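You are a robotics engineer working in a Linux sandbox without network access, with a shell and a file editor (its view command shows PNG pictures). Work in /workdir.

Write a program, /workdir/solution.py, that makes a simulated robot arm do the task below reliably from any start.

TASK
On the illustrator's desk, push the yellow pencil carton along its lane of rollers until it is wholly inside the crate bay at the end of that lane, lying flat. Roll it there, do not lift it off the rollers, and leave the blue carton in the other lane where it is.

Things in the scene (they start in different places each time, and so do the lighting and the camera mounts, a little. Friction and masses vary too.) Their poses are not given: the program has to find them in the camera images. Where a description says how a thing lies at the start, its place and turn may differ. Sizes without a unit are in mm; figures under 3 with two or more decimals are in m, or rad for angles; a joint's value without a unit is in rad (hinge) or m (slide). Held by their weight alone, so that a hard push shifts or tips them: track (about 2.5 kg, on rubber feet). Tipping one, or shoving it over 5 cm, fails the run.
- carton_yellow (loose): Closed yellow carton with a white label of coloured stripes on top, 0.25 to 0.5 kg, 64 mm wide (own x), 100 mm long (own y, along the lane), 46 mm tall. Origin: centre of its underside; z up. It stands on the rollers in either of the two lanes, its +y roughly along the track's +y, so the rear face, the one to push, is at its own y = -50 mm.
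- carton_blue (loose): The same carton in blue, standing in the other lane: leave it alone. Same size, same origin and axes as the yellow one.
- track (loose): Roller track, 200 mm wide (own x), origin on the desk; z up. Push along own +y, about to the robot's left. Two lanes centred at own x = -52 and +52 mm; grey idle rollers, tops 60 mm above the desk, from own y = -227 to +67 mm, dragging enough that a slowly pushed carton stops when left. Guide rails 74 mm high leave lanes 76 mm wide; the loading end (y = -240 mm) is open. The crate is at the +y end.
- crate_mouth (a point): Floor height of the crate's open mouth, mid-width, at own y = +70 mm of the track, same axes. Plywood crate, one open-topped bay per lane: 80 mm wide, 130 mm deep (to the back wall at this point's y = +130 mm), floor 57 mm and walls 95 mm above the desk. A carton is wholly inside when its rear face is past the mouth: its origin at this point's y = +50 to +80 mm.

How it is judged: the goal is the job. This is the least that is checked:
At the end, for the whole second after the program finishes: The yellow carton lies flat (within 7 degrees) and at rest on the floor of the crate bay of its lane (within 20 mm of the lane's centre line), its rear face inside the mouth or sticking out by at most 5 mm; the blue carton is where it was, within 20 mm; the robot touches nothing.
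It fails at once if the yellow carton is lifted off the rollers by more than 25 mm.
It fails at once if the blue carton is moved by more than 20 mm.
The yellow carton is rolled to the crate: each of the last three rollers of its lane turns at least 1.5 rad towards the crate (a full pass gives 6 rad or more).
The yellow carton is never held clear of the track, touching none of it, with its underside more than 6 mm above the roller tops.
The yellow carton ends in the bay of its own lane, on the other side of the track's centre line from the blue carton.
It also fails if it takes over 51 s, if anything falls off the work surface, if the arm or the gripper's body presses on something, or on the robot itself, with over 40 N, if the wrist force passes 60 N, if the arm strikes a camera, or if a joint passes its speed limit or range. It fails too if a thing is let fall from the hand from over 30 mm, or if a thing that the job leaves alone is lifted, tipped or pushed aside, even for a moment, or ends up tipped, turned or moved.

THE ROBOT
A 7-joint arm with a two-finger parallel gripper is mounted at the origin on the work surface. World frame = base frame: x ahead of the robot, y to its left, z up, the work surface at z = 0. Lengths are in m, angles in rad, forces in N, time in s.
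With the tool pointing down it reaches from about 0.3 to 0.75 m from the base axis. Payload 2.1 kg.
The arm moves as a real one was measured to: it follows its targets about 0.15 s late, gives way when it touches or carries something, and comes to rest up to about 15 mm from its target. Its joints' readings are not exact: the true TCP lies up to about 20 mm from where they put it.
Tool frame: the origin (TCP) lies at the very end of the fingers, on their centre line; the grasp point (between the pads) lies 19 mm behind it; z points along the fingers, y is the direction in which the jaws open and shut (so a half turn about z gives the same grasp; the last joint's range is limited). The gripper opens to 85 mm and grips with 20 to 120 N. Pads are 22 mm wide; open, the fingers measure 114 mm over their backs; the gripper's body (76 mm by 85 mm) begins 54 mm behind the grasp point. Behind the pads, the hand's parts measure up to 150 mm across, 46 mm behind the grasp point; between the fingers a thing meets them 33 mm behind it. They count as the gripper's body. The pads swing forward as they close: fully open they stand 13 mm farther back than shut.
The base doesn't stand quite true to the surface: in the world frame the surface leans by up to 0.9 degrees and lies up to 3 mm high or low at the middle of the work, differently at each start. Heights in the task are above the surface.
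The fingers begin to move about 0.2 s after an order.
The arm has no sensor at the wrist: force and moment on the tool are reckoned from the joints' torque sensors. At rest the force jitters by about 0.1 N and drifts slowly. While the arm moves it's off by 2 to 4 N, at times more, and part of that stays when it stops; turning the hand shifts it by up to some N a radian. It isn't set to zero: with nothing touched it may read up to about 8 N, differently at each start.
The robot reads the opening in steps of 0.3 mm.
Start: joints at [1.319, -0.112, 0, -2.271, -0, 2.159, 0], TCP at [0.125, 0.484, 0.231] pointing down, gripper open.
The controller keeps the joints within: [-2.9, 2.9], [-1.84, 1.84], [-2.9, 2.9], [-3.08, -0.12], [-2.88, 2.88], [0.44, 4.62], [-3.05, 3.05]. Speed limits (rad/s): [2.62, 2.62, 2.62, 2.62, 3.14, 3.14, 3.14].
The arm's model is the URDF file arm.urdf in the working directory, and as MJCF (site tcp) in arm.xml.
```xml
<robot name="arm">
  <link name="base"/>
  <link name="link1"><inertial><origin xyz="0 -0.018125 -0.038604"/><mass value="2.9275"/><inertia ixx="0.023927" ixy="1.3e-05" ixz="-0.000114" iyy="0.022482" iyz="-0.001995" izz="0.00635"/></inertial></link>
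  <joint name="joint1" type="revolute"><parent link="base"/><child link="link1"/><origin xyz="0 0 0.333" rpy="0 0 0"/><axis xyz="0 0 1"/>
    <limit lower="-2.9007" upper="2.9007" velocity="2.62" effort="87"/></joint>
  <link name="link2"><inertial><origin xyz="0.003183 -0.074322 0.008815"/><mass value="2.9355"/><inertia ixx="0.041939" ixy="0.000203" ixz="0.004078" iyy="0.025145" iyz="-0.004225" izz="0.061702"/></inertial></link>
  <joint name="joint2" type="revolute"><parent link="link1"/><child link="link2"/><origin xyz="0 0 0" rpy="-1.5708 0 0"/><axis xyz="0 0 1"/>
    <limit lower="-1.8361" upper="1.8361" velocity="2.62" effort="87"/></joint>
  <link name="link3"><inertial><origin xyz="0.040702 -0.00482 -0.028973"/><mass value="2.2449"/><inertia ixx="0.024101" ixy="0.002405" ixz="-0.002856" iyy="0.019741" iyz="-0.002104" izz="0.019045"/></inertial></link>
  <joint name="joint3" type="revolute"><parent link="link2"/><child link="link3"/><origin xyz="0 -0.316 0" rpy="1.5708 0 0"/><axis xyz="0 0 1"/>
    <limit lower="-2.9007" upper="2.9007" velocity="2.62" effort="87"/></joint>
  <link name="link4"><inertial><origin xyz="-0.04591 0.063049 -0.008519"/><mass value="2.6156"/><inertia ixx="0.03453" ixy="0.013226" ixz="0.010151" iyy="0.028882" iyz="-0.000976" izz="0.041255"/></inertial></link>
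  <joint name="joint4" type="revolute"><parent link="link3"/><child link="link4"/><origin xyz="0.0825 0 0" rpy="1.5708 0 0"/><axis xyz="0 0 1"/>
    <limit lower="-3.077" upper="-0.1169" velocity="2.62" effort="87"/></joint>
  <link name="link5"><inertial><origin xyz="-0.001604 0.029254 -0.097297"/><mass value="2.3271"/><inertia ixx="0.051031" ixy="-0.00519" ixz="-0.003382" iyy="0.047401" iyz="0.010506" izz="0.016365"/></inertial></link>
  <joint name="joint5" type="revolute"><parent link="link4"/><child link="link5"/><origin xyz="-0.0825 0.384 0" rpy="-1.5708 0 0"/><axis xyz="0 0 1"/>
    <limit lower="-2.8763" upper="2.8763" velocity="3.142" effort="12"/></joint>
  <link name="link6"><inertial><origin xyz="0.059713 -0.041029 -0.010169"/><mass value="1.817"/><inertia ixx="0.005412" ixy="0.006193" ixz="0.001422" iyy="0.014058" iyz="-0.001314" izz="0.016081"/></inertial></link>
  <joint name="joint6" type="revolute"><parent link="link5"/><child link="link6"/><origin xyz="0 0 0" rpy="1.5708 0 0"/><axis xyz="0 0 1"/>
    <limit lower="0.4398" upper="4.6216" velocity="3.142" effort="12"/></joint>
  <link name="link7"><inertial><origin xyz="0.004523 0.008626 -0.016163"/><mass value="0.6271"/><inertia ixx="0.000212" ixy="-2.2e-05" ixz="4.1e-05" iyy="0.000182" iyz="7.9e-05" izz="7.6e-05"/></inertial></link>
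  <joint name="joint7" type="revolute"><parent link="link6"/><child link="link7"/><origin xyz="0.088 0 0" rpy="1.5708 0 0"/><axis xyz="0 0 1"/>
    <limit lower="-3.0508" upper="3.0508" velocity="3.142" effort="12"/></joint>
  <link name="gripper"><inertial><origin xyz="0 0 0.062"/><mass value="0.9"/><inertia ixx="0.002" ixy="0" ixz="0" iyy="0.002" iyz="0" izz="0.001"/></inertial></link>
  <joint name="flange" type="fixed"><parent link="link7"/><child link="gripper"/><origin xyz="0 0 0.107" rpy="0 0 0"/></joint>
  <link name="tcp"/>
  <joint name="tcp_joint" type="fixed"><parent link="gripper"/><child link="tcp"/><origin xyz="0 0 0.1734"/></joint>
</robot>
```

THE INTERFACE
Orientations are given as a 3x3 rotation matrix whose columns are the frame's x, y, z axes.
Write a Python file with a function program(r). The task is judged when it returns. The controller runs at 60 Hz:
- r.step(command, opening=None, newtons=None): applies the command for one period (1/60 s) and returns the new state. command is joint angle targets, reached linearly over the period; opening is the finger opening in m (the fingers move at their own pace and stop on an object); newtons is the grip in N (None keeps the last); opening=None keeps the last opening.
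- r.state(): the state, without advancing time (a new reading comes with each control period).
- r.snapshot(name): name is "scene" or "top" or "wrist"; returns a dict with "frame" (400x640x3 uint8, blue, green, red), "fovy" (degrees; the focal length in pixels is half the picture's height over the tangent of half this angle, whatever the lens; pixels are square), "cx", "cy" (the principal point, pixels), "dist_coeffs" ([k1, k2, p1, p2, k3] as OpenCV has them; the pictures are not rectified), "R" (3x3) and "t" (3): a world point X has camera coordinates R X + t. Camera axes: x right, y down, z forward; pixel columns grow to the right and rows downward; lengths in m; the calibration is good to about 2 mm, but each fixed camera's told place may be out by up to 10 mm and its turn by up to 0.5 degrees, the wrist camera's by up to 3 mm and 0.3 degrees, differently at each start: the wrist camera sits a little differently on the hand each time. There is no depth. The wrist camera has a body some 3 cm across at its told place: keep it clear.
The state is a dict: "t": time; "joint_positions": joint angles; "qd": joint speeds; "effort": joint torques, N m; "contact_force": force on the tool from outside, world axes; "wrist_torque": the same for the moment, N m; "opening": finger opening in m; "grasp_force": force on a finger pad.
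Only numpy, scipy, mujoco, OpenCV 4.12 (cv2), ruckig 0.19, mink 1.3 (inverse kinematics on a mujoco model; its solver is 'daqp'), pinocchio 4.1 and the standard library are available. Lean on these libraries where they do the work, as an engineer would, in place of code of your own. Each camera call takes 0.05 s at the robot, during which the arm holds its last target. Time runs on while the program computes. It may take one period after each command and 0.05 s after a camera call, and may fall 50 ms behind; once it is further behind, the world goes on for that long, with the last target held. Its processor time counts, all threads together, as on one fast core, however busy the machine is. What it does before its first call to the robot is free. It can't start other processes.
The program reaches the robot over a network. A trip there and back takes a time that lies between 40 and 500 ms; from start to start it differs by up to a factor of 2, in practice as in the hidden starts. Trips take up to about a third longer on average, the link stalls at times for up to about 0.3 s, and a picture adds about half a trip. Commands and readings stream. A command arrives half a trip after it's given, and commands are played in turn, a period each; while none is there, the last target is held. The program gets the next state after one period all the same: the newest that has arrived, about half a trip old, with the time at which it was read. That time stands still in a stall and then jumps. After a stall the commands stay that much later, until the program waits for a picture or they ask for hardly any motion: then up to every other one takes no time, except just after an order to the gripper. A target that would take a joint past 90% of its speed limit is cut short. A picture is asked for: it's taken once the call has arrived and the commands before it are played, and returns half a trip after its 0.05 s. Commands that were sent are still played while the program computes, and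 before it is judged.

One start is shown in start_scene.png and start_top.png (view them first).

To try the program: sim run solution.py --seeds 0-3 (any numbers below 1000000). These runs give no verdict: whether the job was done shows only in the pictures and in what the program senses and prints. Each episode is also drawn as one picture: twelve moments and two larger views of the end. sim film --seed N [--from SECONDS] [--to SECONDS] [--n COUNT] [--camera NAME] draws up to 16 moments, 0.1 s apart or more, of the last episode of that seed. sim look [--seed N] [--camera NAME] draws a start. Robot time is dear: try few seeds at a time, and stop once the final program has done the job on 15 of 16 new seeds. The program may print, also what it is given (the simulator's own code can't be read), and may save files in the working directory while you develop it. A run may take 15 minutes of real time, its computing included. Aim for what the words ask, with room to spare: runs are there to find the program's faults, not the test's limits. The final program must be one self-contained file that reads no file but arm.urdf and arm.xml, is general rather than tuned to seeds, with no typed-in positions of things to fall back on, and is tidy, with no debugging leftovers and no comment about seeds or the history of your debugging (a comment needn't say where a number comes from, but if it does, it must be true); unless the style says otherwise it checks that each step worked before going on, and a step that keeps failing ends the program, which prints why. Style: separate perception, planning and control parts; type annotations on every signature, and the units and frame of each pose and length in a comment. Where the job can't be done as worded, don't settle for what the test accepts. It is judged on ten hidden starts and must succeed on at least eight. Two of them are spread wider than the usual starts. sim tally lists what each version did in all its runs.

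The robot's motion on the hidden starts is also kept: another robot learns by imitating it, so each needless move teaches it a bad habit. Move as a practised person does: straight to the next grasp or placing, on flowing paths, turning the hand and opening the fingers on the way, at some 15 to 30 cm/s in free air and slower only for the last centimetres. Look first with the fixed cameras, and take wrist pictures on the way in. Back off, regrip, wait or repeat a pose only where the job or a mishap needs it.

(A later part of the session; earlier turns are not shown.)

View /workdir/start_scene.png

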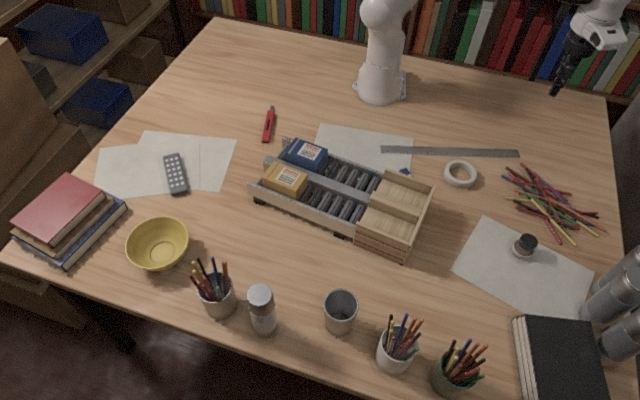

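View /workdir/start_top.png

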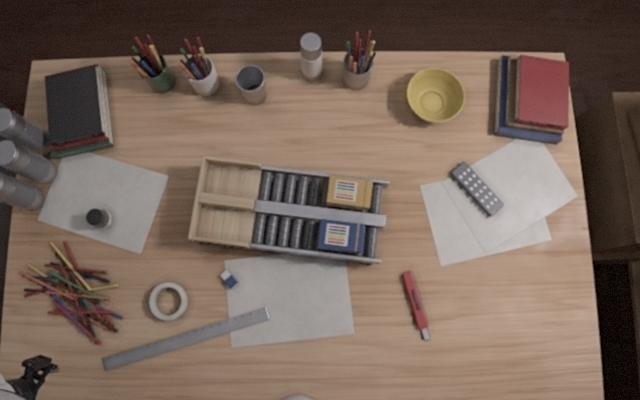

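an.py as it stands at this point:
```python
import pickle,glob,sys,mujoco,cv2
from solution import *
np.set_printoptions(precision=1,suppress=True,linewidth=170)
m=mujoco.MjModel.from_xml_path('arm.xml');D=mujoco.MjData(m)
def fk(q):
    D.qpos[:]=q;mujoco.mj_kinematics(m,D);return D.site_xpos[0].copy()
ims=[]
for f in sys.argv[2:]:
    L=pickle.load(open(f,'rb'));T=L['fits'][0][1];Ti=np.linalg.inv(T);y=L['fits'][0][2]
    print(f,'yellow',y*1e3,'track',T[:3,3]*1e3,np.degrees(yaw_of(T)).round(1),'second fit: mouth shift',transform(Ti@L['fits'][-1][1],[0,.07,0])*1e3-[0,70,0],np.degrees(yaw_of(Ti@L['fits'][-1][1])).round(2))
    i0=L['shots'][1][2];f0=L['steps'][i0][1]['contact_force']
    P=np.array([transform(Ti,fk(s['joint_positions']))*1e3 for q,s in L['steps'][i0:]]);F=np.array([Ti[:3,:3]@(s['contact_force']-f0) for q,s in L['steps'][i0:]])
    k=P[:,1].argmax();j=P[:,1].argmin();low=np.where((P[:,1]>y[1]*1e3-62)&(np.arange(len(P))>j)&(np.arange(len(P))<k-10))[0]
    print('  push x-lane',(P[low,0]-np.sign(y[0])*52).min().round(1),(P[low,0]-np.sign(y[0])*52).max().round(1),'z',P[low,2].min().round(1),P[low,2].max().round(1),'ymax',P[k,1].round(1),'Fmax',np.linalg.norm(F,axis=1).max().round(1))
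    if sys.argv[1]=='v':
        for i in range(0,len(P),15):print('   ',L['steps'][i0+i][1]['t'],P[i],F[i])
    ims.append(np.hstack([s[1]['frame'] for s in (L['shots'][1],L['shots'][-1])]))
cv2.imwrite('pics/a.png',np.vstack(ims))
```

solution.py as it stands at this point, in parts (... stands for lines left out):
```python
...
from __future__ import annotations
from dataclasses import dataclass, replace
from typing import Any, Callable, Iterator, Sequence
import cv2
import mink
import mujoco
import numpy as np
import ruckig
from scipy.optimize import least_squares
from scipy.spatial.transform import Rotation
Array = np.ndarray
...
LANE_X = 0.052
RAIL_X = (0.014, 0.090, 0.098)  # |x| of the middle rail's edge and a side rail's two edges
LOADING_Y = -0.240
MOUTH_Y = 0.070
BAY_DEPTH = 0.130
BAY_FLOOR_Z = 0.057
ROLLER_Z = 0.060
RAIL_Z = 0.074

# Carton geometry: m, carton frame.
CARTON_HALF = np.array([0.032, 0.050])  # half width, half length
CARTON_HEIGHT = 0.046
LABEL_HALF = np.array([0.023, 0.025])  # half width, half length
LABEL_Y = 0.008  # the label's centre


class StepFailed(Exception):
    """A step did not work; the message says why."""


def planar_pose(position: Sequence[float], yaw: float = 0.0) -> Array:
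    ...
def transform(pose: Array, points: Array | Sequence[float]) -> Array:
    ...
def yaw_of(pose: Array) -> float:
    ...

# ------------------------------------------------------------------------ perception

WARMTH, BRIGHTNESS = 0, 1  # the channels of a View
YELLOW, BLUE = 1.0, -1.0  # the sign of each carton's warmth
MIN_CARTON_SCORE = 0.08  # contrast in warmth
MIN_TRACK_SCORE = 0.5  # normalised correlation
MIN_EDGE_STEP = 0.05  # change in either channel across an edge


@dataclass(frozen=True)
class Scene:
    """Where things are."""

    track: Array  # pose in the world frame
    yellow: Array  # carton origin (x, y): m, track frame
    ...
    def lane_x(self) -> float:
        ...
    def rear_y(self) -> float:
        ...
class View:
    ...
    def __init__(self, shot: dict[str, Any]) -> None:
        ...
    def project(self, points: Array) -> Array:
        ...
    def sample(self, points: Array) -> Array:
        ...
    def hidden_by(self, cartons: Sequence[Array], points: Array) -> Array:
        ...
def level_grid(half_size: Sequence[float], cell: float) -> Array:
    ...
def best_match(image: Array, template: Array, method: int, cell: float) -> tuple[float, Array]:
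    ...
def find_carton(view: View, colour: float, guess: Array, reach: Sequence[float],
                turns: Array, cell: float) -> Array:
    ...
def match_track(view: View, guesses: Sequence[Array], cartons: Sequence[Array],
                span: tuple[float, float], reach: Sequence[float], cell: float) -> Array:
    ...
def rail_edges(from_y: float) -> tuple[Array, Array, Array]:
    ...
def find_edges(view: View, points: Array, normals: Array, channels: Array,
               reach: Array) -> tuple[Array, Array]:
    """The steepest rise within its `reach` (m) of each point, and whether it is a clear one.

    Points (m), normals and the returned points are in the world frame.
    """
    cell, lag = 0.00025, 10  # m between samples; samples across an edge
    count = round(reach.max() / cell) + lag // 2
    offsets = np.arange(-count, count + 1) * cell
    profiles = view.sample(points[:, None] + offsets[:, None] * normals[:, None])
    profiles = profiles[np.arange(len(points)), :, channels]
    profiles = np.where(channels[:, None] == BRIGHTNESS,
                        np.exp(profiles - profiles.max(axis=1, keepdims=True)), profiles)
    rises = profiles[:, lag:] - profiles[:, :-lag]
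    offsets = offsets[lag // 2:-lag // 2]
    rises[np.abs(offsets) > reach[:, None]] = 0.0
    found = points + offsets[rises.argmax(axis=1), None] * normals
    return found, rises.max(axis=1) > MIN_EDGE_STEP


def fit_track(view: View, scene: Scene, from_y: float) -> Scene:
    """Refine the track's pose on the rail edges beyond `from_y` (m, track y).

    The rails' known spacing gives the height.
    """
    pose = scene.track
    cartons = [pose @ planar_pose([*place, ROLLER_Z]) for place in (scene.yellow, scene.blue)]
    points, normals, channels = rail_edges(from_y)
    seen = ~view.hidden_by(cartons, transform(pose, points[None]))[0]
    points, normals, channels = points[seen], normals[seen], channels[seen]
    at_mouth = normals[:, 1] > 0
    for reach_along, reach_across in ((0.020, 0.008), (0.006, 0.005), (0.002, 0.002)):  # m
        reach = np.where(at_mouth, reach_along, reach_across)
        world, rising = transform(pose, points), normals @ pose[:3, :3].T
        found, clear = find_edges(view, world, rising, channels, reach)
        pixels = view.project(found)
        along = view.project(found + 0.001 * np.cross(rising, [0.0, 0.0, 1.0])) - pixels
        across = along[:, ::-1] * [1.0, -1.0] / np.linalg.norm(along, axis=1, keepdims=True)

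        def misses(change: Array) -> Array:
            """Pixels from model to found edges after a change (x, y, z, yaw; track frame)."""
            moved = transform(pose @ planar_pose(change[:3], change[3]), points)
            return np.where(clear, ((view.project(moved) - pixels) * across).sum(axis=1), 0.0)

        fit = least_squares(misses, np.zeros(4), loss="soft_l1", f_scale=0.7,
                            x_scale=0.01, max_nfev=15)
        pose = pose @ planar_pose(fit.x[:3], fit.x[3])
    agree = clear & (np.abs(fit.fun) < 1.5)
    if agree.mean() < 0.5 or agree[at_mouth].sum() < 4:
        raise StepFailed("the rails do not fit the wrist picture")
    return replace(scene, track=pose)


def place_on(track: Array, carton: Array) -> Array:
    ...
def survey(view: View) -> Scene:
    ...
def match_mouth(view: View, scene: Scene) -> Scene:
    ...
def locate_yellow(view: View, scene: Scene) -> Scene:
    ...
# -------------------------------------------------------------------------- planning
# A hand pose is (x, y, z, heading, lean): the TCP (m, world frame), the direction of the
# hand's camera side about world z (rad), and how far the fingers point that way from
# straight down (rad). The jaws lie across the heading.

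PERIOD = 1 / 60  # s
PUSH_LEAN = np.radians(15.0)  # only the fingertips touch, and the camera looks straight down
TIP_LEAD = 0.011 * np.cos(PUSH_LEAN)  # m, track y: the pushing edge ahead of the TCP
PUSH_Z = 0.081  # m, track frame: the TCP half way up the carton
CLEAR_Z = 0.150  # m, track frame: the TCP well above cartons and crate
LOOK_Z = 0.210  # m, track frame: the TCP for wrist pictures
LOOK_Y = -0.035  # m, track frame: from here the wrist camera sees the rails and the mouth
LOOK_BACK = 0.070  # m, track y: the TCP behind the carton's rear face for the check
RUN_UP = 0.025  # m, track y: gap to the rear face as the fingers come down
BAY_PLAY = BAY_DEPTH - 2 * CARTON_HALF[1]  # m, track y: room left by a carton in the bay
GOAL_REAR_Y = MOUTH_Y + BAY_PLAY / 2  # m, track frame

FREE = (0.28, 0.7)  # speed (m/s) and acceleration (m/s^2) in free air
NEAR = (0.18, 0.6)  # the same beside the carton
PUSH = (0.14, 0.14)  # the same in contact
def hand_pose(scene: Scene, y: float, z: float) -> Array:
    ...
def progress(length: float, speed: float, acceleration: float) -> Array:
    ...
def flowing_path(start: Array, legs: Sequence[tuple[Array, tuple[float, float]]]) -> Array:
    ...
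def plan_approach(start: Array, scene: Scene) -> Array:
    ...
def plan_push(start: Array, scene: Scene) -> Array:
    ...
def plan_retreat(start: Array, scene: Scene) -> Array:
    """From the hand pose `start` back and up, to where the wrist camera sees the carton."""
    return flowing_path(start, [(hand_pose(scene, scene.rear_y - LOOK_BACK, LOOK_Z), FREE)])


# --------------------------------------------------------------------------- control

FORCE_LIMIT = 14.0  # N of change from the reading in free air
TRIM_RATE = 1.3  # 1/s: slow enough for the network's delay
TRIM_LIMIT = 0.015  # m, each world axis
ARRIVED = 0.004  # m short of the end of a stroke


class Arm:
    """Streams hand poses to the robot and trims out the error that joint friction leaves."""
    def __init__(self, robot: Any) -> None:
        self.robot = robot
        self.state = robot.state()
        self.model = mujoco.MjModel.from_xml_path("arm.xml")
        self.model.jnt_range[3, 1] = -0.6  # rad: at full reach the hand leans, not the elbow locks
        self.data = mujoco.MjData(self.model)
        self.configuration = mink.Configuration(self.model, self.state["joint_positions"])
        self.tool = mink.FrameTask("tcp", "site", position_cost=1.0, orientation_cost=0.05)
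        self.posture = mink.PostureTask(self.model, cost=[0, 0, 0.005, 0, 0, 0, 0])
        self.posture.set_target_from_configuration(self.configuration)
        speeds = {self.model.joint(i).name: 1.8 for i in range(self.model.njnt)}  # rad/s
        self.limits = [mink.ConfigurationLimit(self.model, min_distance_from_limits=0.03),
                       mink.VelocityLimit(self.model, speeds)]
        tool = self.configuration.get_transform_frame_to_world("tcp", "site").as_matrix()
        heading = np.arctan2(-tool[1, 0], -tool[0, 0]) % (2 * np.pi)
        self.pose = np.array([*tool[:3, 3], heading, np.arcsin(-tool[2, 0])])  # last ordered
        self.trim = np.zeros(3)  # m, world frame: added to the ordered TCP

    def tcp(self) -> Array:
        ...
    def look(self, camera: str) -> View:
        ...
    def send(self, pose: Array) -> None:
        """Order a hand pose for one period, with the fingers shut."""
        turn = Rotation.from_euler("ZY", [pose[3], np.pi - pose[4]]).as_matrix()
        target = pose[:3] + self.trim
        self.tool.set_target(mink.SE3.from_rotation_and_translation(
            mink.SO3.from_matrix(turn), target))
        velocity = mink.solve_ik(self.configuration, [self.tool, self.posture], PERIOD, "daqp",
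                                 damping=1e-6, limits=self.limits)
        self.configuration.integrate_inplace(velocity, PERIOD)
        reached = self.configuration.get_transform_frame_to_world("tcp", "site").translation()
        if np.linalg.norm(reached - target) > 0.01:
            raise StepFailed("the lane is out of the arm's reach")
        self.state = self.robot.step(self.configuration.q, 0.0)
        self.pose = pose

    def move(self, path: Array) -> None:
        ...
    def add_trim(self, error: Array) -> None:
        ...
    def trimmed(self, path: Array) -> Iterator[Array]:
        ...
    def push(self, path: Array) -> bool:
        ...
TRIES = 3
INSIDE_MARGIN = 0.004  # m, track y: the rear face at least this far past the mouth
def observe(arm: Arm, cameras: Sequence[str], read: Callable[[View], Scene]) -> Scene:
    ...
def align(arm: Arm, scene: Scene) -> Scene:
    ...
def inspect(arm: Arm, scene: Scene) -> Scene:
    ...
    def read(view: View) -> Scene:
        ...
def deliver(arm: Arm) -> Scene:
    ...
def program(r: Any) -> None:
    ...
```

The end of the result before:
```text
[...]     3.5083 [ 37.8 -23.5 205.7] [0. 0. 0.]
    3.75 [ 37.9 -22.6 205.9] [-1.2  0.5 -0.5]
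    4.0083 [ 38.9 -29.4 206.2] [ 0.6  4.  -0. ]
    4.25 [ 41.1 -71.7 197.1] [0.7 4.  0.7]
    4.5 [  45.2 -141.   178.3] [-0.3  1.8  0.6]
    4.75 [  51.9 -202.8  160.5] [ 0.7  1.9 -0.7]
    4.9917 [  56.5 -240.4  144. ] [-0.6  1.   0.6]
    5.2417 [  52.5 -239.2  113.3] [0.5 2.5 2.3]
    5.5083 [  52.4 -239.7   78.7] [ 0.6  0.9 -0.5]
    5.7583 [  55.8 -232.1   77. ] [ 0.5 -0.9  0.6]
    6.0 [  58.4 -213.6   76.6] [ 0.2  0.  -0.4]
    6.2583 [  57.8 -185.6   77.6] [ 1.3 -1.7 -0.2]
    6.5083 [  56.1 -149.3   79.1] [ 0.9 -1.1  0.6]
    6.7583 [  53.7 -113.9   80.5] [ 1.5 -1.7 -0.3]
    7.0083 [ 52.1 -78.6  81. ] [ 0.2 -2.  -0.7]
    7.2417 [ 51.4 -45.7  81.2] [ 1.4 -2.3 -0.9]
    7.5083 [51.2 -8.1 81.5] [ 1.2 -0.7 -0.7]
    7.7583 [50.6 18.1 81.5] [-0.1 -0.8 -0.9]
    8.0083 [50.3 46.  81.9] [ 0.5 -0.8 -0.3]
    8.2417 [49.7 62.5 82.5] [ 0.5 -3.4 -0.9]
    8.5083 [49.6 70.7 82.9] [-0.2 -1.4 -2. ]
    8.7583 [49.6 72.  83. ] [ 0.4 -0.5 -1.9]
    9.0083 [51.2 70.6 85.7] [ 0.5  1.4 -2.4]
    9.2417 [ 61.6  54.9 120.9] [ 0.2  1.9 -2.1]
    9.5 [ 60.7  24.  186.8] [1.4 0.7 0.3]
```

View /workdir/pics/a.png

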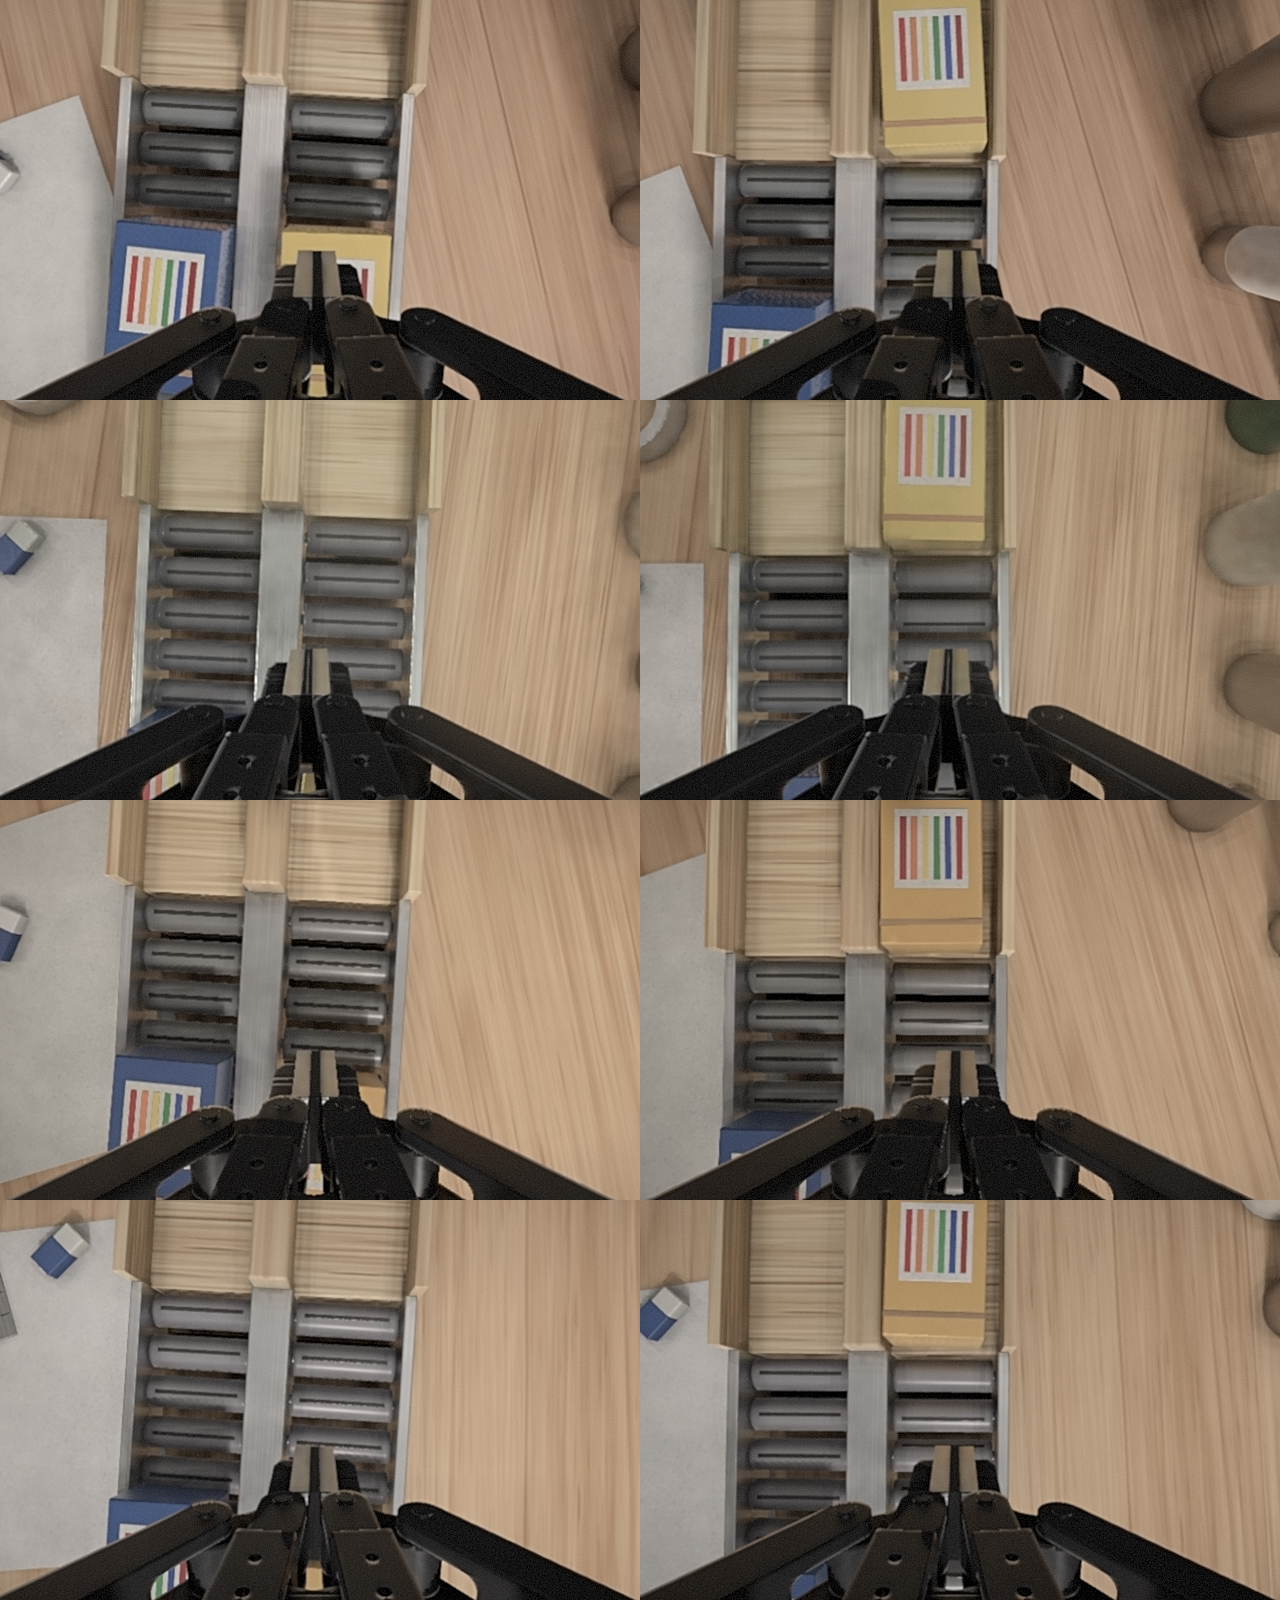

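```bash
cd /workdir; cat > fr.py <<'E'
import pickle,glob,numpy as np,cv2
from scipy.optimize import least_squares
from solution import *
np.set_printoptions(precision=1,suppress=True,linewidth=170)
ims=[]
for f in sorted(glob.glob('data/r_*')):
    L=pickle.load(open(f,'rb'));i0=L['shots'][1][2];S=L['steps'][i0:]
    Q=np.array([q for q,s in S]);t=np.array([s['t'] for q,s in S]);M=np.array([s['joint_positions'] for q,s in S])
    tc=np.arange(len(S))/60;t=t-np.median(t-tc);out=[]
    for j in range(7):
        def sim(p):
            d,b,tau,lag=p;u=np.interp(tc-lag,tc,Q[:,j])+b;x=M[0,j];o=[]
            for v in u:
                e=v-x;x+=(e-min(max(e,-d),d))/60/tau;o.append(x)
            return np.interp(t,tc,o)-M[:,j]
        r=least_squares(sim,[.008,0,.08,.18],bounds=([0,-.03,.02,0],[.05,.03,.5,.6]),x_scale=[.01,.01,.1,.1]);out.append([*r.x*1e3,r.fun.std()*1e3])
    print(f);print(np.array(out).T)
    shot=L['shots'][-1][1];v=View(shot);T=L['fits'][-1][1];col=[]
    for z in(.057,.103):
        g=level_grid((.06,.035),.00025)[::-1]+[.052,.09,z]
        im=cv2.remap(shot['frame'],v.project(transform(T,g)).astype(np.float32),None,cv2.INTER_CUBIC)
        for y in(.07,.08,.09):r=int((.125-y)/.00025);cv2.line(im,(0,r),(60,r),(0,0,255));cv2.line(im,(230,r),(250,r),(0,0,255))
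        col.append(im)
    ims.append(np.vstack(col))
cv2.imwrite('pics/a.png',np.hstack(ims))
E
python3 fr.py
```

View /workdir/pics/a.png

```text
data/r_1.0886.pkl
[[ 10.6  11.7   6.3   7.5  11.8  15.4  25.7]
 [  1.5   9.8   6.5  -1.   -6.3   0.1   3.6]
 [ 20.   26.2 500.  156.  128.5  20.   23.7]
 [318.8 333.3 183.3 244.5 332.7 374.6 313. ]
 [  3.    8.5   7.    3.4   2.4   3.1   3.7]]
data/r_1.1115.pkl
[[  9.4  14.6   6.4  23.2  15.4  40.5  16.6]
 [  2.   10.9   6.    7.5  -3.2  10.8   0. ]
 [ 20.   20.  500.  183.7 104.7  27.5  30.7]
 [329.7 372.5 133.3 267.4 266.9 300.  319.7]
 [  2.6   8.8   7.4   5.1   0.4   5.7   2.5]]
data/r_1.1116.pkl
[[ 11.1  14.7   6.3  15.3  12.6  25.9  22.9]
 [  0.5  10.5   6.5   9.8  -5.1   4.    3.1]
 [ 20.1  20.  500.  195.1 105.4  23.2  36.1]
 [316.7 335.4 116.7 245.4 303.5 327.  295.8]
 [  2.8   7.6   7.1   5.8   1.6   6.7   3.7]]
data/r_1.1167.pkl
[[ 12.1  13.3   6.3  18.8  15.2  35.2  19.2]
 [ -0.   11.2   6.2   7.5  -3.    6.4  -1. ]
 [ 42.2  20.  500.  172.8  87.   20.   41.1]
 [269.1 333.3 100.  234.5 258.2 290.  268.8]
 [  3.6   8.3   7.5   4.4   1.    4.1   4. ]]
```

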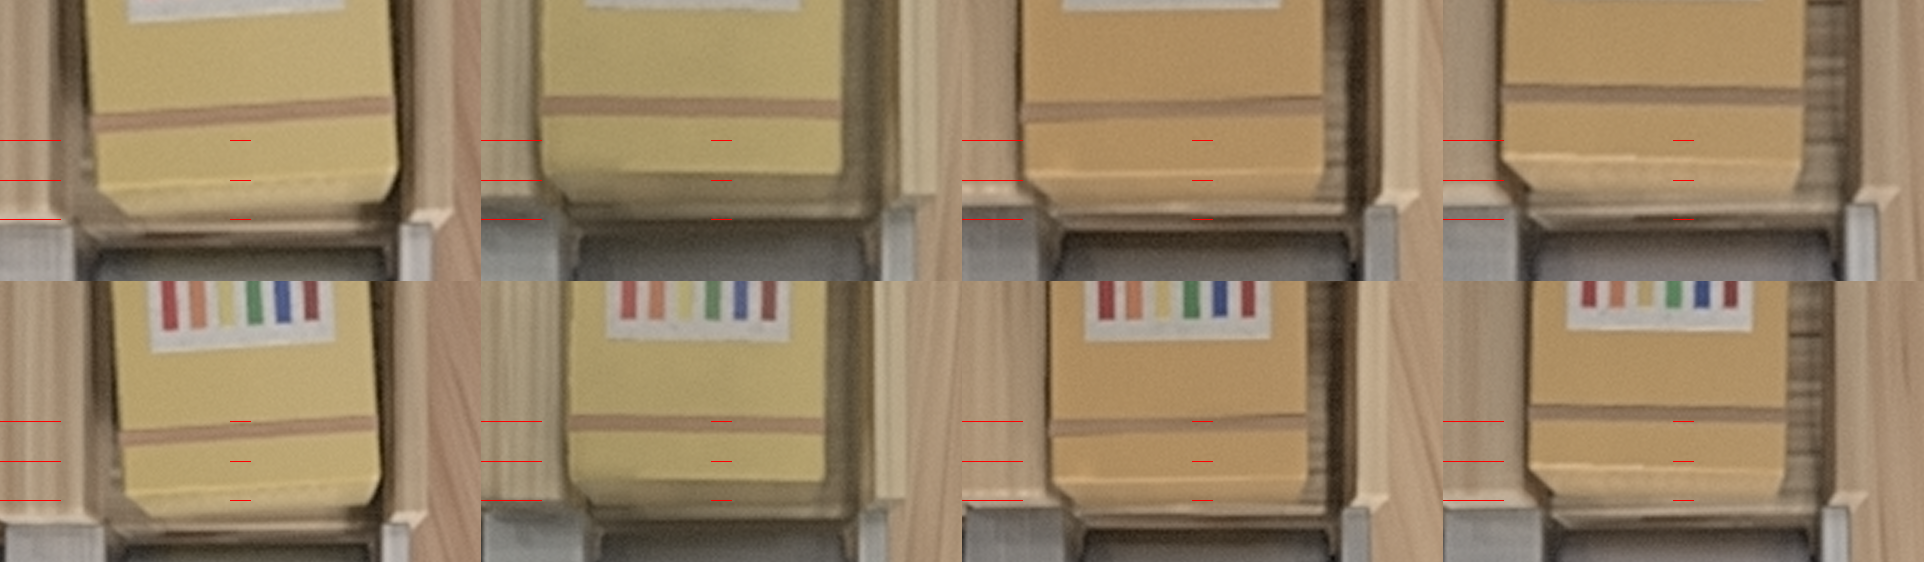

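```bash
cd /workdir; cat > fr2.py <<'E'
import pickle,glob,numpy as np,cv2,mujoco
from solution import *
np.set_printoptions(precision=2,suppress=True,linewidth=200)
ims=[]
for f in sorted(glob.glob('data/r_*')):
    L=pickle.load(open(f,'rb'));col=[]
    for k in(0,1):
        shot=L['shots'][1+k][1];v=View(shot);T=L['fits'][k][1]
        g=level_grid((.11,.02),.00025)[::-1]+[0,.07,.074]
        im=cv2.remap(shot['frame'],v.project(transform(T,g)).astype(np.float32),None,cv2.INTER_CUBIC)
        for x in range(0,880,40):cv2.line(im,(x,80),(x+5,80),(0,0,255))
        col.append(im)
        p=v.sample(transform(T,level_grid((.008,.008),.001)+[0,.07,.074]))
        print(k,p[...,0].mean(1),transform(np.linalg.inv(T),-v.rotation.T@v.translation))
    ims.append(np.hstack(col))
cv2.imwrite('pics/a.png',np.vstack(ims))
E
python3 fr2.py
```

View /workdir/pics/a.png

```text
0 [0.05 0.06 0.06 0.07 0.07 0.07 0.08 0.09 0.11 0.15 0.16 0.17 0.18 0.18 0.19 0.19 0.21] [0.04 0.   0.35]
1 [0.07 0.07 0.08 0.09 0.11 0.14 0.14 0.15 0.18 0.21 0.23 0.24 0.24 0.24 0.24 0.24 0.24] [0.06 0.04 0.36]
0 [0.05 0.05 0.06 0.06 0.07 0.08 0.09 0.11 0.14 0.16 0.18 0.19 0.2  0.21 0.24 0.21 0.22] [0.02 0.02 0.36]
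1 [0.04 0.05 0.05 0.06 0.07 0.08 0.09 0.11 0.14 0.17 0.18 0.21 0.21 0.21 0.23 0.24 0.24] [0.05 0.04 0.37]
0 [0.06 0.07 0.08 0.09 0.1  0.11 0.11 0.13 0.15 0.2  0.2  0.21 0.22 0.23 0.23 0.23 0.22] [0.04 0.01 0.36]
1 [0.06 0.06 0.07 0.07 0.08 0.09 0.1  0.12 0.15 0.2  0.19 0.19 0.21 0.22 0.23 0.26 0.27] [0.05 0.04 0.37]
0 [0.05 0.05 0.06 0.06 0.07 0.07 0.08 0.09 0.11 0.16 0.16 0.17 0.18 0.19 0.19 0.19 0.2 ] [0.03 0.   0.36]
1 [0.04 0.05 0.05 0.06 0.06 0.07 0.07 0.08 0.1  0.14 0.14 0.15 0.17 0.19 0.21 0.24 0.25] [0.05 0.04 0.37]
```

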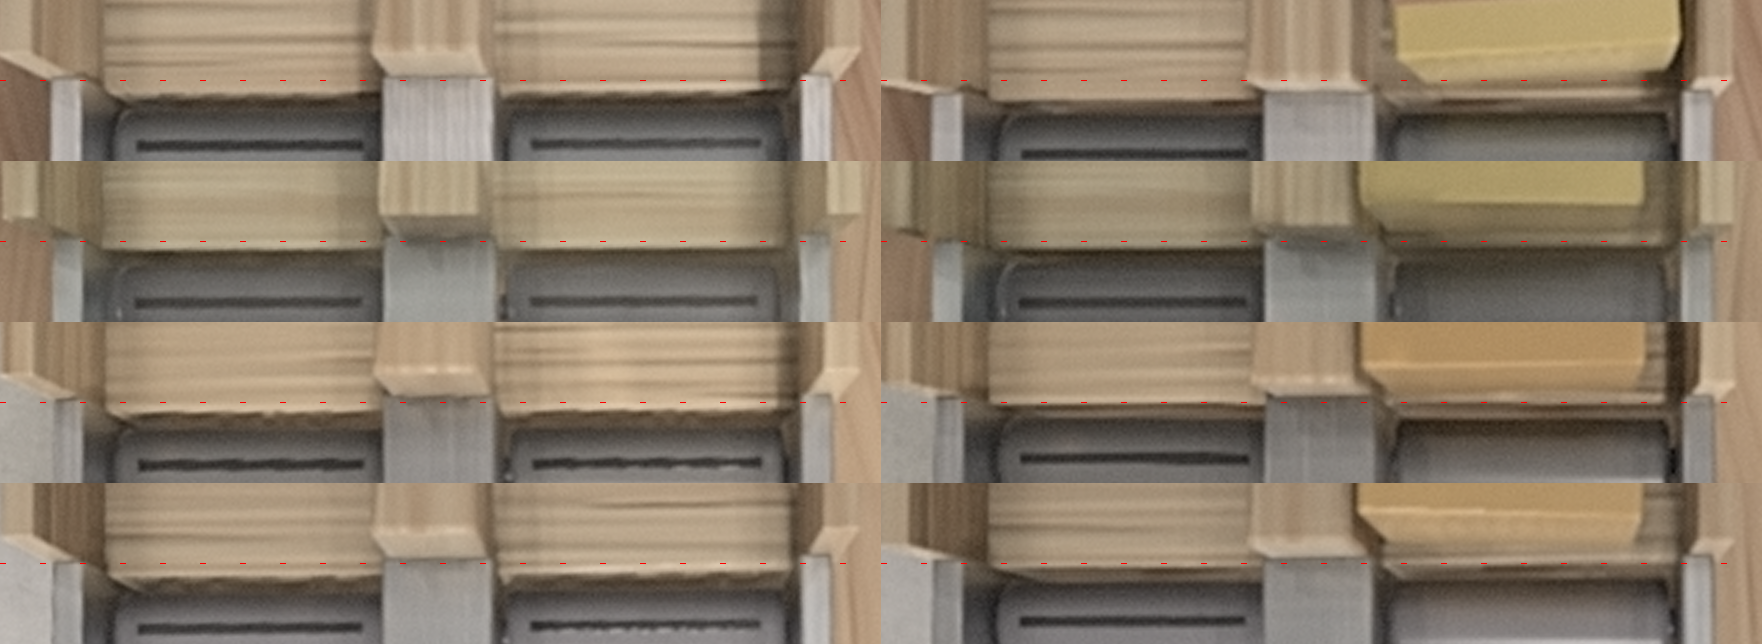

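```bash
cd /workdir; python3 - <<'E'
s=open('solution.py').read()
def rep(a,b):
    global s
    assert s.count(a)==1,a
    s=s.replace(a,b)
a=s.index("    cell, lag = 0.00025");b=s.index("def fit_track")
s=s[:a]+'''    cell = 0.00025  # m between samples
    count = round((reach.max() + 2 * max(EDGE_BLUR)) / cell)
    offsets = np.arange(-count, count + 1) * cell
    samples = view.sample(points[:, None] + offsets[:, None] * normals[:, None])
    light = np.exp(samples[..., BRIGHTNESS] - samples[..., BRIGHTNESS].max(axis=1, keepdims=True))
    steps = [gaussian_filter1d(profiles, blur / cell, order=1) * np.sqrt(2 * np.pi) * blur / cell
             for profiles, blur in zip((samples[..., WARMTH], light), EDGE_BLUR)]
    rises = np.where(channels[:, None] == WARMTH, *steps)
    rises[np.abs(offsets) > reach[:, None]] = 0.0
    found = points + offsets[rises.argmax(axis=1), None] * normals
    return found, rises.max(axis=1) > MIN_EDGE_STEP


'''+s[b:]
rep("across an edge\n","across an edge\nEDGE_BLUR = (0.0018, 0.0008)  # m, by channel: colour is less sharp than brightness\n")
rep("from scipy.optimize","from scipy.ndimage import gaussian_filter1d\nfrom scipy.optimize")
rep("LABEL_Y = 0.008","LABEL_Y = 0.010")
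rep("TIP_LEAD = 0.011 * np.cos(PUSH_LEAN)  # m, track y: the pushing edge ahead of the TCP","TIP_LEAD = 0.006  # m, track y: the pushed face ahead of the TCP")
rep("PUSH_Z = 0.081","PUSH_Z = 0.082")
rep("RUN_UP = 0.025","RUN_UP = 0.028")
rep("TRIM_RATE =","FRICTION_LAG = np.array([10, 7, 10, 10, 11, 13, 20]) * 1e-3  # rad a moving joint stays behind\nTRIM_RATE =")
rep("added to the ordered TCP\n","added to the ordered TCP\n        self.lead = np.zeros(self.model.nq)  # rad: added to the joint targets against friction\n")
rep('''        self.state = self.robot.step(self.configuration.q, 0.0)
''','''        self.lead = np.clip(self.lead + 3.0 * velocity * PERIOD, -FRICTION_LAG, FRICTION_LAG)
        self.state = self.robot.step(self.configuration.q + self.lead, 0.0)
''')
open('solution.py','w').write(s)
E
cat > t3.py <<'E'
from solution import *
import pickle,glob,sys
np.set_printoptions(precision=1,suppress=True,linewidth=150)
for f in sorted(glob.glob('data/r_*')):
    L=pickle.load(open(f,'rb'));s=survey(View(L['shots'][0][1]));v=View(L['shots'][1][1]);s=fit_track(v,match_mouth(v,s),LOOK_Y)
    v=View(L['shots'][2][1]);s2=locate_yellow(v,fit_track(v,replace(s,yellow=np.array([s.lane_x,.13])),.015))
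    print([transform(np.linalg.inv(L['fits'][0][1])@x.track,[0,.07,0])*1e3 for x in(s,s2)],s2.rear_y)
E
python3 t3.py; mkdir -p old; mv data/r_* old/; cat solution.py tail.py > dev.py; sim run dev.py --seeds 4-7;python3 an.py v data/r_*
```

View /workdir/pics/a.png

```text
[array([ 0.1, 70.4,  0.2]), array([-0.1, 73.8, -0.5])] 0.07400000000000002
[array([ 0., 70., -0.]), array([-0. , 71.3, -1.3])] 0.07399999999999998
[array([ 0.1, 70.1,  0.2]), array([-0.5, 70.4, -0.2])] 0.0755
[array([-0. , 70.3,  0.4]), array([ 0.1, 75.4, -0.2])] 0.0725
seed 4: ran (10.54 s, 0.14 s of it while the program computed)
  peaks (forces smoothed over 0.04 s; joint_speed as a share of its limit): {'wrist_N': 3.0, 'joint_speed': 0.29}
  printed:
    Done: the carton's rear face is 18 mm inside the mouth, +0 mm from the lane's centre line
    data/r_1.1105.pkl
seed 5: ran (10.9 s, 0.33 s of it while the program computed)
  peaks (forces smoothed over 0.04 s; joint_speed as a share of its limit): {'wrist_N': 2.1, 'joint_speed': 0.27}
  printed:
    Done: the carton's rear face is 20 mm inside the mouth, -6 mm from the lane's centre line
    data/r_1.0963.pkl
seed 6: ran (10.38 s, 0.22 s of it while the program computed)
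  peaks (forces smoothed over 0.04 s; joint_speed as a share of its limit): {'wrist_N': 3.39, 'joint_speed': 0.33}
  printed:
    Done: the carton's rear face is 14 mm inside the mouth, -6 mm from the lane's centre line
    data/r_1.1111.pkl
seed 7: ran (10.72 s, 0.25 s of it while the program computed)
  peaks (forces smoothed over 0.04 s; joint_speed as a share of its limit): {'wrist_N': 3.16, 'joint_speed': 0.34}
  printed:
    Done: the carton's rear face is 16 mm inside the mouth, -2 mm from the lane's centre line
    data/r_1.0831.pkl
seed 4 drawn, picture: /workdir/pics/film_16_4.png
seed 5 drawn, picture: /workdir/pics/film_16_5.png
seed 6 drawn, picture: /workdir/pics/film_16_6.png
seed 7 drawn, picture: /workdir/pics/film_16_7.png
4 run
data/r_1.0831.pkl yellow [  51.2 -124.5] track [469.1  50.7   5.7] -12.2 second fit: mouth shift [ 0.4  3.5 -0.3] -0.12
  push x-lane -2.6 7.5 z 75.4 88.3 ymax 84.1 Fmax 5.0
    3.4417 [ 45.1 -26.6 203.5] [0. 0. 0.]
    3.7 [ 45.  -25.8 203.6] [-0.  -1.4 -0.2]
    3.95 [ 41.8 -32.8 197.6] [1.8 3.3 2.1]
    4.1917 [ 39.7 -81.  181. ] [1.1 2.1 0.2]
    4.4417 [  46.2 -151.1  170.9] [1.9 2.7 1. ]
    4.7 [  48.2 -203.7  154.1] [-0.2  1.   1.8]
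    4.9417 [  47.3 -212.9  127.1] [ 1.5 -1.5  2.7]
    5.2 [  47.1 -198.4   81.9] [0.5 0.4 0.9]
    5.4417 [  49.3 -195.8   71.1] [ 1.  -0.3  1.2]
    5.7 [  56.5 -181.    78.3] [ 1.  -0.8  0.1]
    5.95 [  59.4 -156.4   83. ] [ 0.8 -3.4 -0.2]
    6.1917 [  57.8 -124.5   83. ] [ 0.7 -1.4  0.3]
    6.45 [ 54.5 -87.4  83. ] [ 2.8 -2.4  1.7]
    6.6917 [ 50.9 -54.   82.1] [ 1.8 -0.4 -0.1]
    6.9417 [ 51.2 -19.3  84.3] [ 1.  -3.4  0.3]
    7.175 [51.  13.8 88.2] [ 0.6 -0.8  0.9]
    7.4417 [50.6 46.3 86.6] [ 1.9 -0.7  0.3]
    7.7 [51.2 68.  84.2] [ 0.2 -1.5  2.2]
    7.9417 [52.  79.9 83.1] [ 0.5 -2.   1.2]
    8.2 [52.4 84.1 82. ] [ 0.8 -2.8  0.2]
    8.425 [54.5 82.9 82.9] [ 0.4  0.8 -0. ]
    8.6917 [60.8 63.  99.3] [ 1.7  2.  -2.4]
    8.9417 [ 68.8  37.6 171.4] [1.6 0.4 0.2]
data/r_1.0963.pkl yellow [ -57.3 -124.8] track [652.1  29.9   8. ] -10.9 second fit: mouth shift [0.8 1.7 0.3] 0.05
  push x-lane -3.7 8.1 z 71.7 87.4 ymax 86.6 Fmax 5.5
    3.5417 [-66.5 -33.2 200.5] [0. 0. 0.]
    3.7833 [-66.6 -32.3 200.7] [-0.  -1.3  0.7]
    4.0333 [-66.6 -33.8 199.8] [1.2 1.2 3.2]
    4.2917 [-70.2 -71.6 181.8] [0.8 2.7 1.1]
    4.5417 [ -62.  -142.3  171.1] [0.8 1.8 1.9]
    4.7917 [ -58.8 -198.3  155. ] [1.  0.8 1.2]
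    5.0333 [ -55.8 -216.3  133.8] [1.4 0.9 4.4]
    5.2833 [ -56.8 -201.2   86.3] [1.4 0.3 1.2]
    5.5417 [ -53.8 -193.4   70.4] [ 1.4 -1.4  1.5]
    5.7667 [ -49.6 -183.3   73.3] [ 0.2 -1.7 -0.5]
    6.0333 [ -44.1 -158.4   83.8] [ 1.3 -1.3  0.3]
    6.2917 [ -44.2 -125.2   84.8] [ 2.3 -2.2  1.1]
    6.5417 [-47.  -89.1  85. ] [ 1.6 -2.4  1.6]
    6.7833 [-50.6 -55.4  83.8] [ 2.2 -1.7  0.6]
    7.0417 [-55.2 -19.9  82.4] [ 0.8 -1.7  0.6]
    7.2833 [-55.1  14.5  86.5] [ 0.7 -1.5 -1.1]
    7.5417 [-55.6  46.   86.9] [ 0.2 -1.2  1.9]
    7.7917 [-54.   68.1  86.3] [-0.5 -1.7  2.8]
    8.0417 [-52.7  81.2  85. ] [ 1.  -1.7  3.1]
    8.2833 [-51.9  86.5  82.7] [ 0.1 -1.7  2.9]
    8.5417 [-49.2  85.3  83.7] [-0.3  3.1  1.5]
    8.7917 [-42.6  63.5  99.6] [ 0.1  2.1 -1.3]
    9.0417 [-35.3  38.5 171.6] [1.5 2.4 1.4]
data/r_1.1105.pkl yellow [  50.2 -100.9] track [522.4 100.7   4.5] -15.7 second fit: mouth shift [ 0.5  4.7 -1.4] -0.33
  push x-lane -3.9 7.7 z 76.7 89.0 ymax 86.7 Fmax 4.8
    3.2833 [ 35.7 -38.  204.3] [0. 0. 0.]
    3.5167 [ 35.4 -36.4 204.6] [ 2.2 -0.8  0.3]
    3.7833 [ 32.3 -42.7 198. ] [1.5 3.6 1.6]
    3.9667 [ 32.5 -74.5 183.1] [ 1.1  1.8 -0.1]
    4.2833 [  39.6 -141.5  161.9] [ 0.6 -2.1 -0.8]
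    4.525 [  46.6 -155.8  161.5] [ 0.6  2.6 -0.2]
    4.75 [  52.2 -194.5  148.8] [ 0.3 -1.4  3.1]
    5.025 [  46.3 -185.3  100.3] [0.6 0.3 0.3]
    5.2833 [  47.  -175.5   73.3] [ 1.  -2.   1.9]
    5.525 [  52.3 -163.6   76.2] [-0.6 -3.4 -1.7]
    5.775 [  59.6 -141.7   83.3] [ 0.2 -2.7 -2. ]
    6.025 [  59.3 -111.8   86.5] [ 1.5 -2.  -2.1]
    6.2667 [ 56.3 -77.3  89. ] [ 1.4 -3.2 -0.8]
    6.525 [ 53.3 -41.5  88.9] [ 1.1 -1.9  1.6]
    6.775 [50.4 -6.7 87.2] [ 0.8 -2.1  0.3]
    7.025 [48.4 28.4 84.6] [-0.2 -1.8  0.6]
    7.275 [48.2 56.3 82.7] [ 1.5 -1.7  0.2]
    7.5333 [49.8 74.7 81.8] [ 0.5 -3.   0.3]
    7.7667 [50.6 84.3 80.3] [ 1.7 -2.1  0.2]
    8.025 [51.5 86.6 78.8] [ 0.9 -1.2  0.9]
    8.275 [57.9 77.8 80.9] [-0.4  1.7 -1.2]
    8.525 [ 66.8  54.3 118.9] [ 0.   0.7 -3.5]
data/r_1.1111.pkl yellow [ -50.9 -106.8] track [501.7  30.3  11.5] -8.3 second fit: mouth shift [0.8 0.8 0.2] -0.1
  push x-lane -2.5 7.6 z 73.8 88.5 ymax 82.6 Fmax 4.6
    3.3083 [-64.3 -24.4 198.2] [0. 0. 0.]
    3.5583 [-64.4 -23.3 198.3] [ 0.1 -0.6 -0.3]
    3.8083 [-64.7 -31.6 195. ] [0.5 3.4 1. ]
    4.0583 [-62.7 -76.  183.1] [-0.5  3.4  1.2]
    4.2917 [ -59.6 -139.4  169.2] [-0.5  1.5  0.6]
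    4.5583 [ -54.9 -189.6  150. ] [-0.3  1.5  1.4]
    4.8 [ -59.9 -190.3  115.1] [-1.3  0.4  1. ]
    5.05 [ -58.5 -181.    76.5] [-0.6  0.8  0.6]
    5.3083 [ -55.1 -176.2   69.8] [-2.9 -0.4  0.3]
    5.55 [ -46.9 -160.8   77.1] [-1.  -2.3 -0.6]
    5.8 [ -44.9 -135.1   80.7] [-0.9 -2.2 -0.4]
    6.0417 [ -47.3 -102.    81.1] [ 0.1 -0.6 -0.4]
    6.3 [-50.4 -65.5  82. ] [-0.1 -0.9 -0.5]
    6.55 [-52.6 -30.8  82.3] [-0.5 -1.1  0.4]
    6.8083 [-53.8   5.3  83.4] [-0.8 -0.5 -0.6]
    7.0583 [-51.8  38.2  88.2] [-1.2 -1.2 -0.3]
    7.3083 [-52.4  61.5  87.5] [-1.  -2.   2.6]
    7.5417 [-51.5  75.2  86.2] [ 0.4 -2.4  1.4]
    7.8 [-51.4  82.2  83.9] [-0.4 -1.3  1.8]
    8.05 [-50.9  82.5  83.2] [-1.4  0.5  1.2]
    8.2917 [-45.5  68.7  92.2] [-1.1  2.9 -2.8]
    8.5583 [-34.8  41.9 159.8] [0.  1.8 0.2]
```

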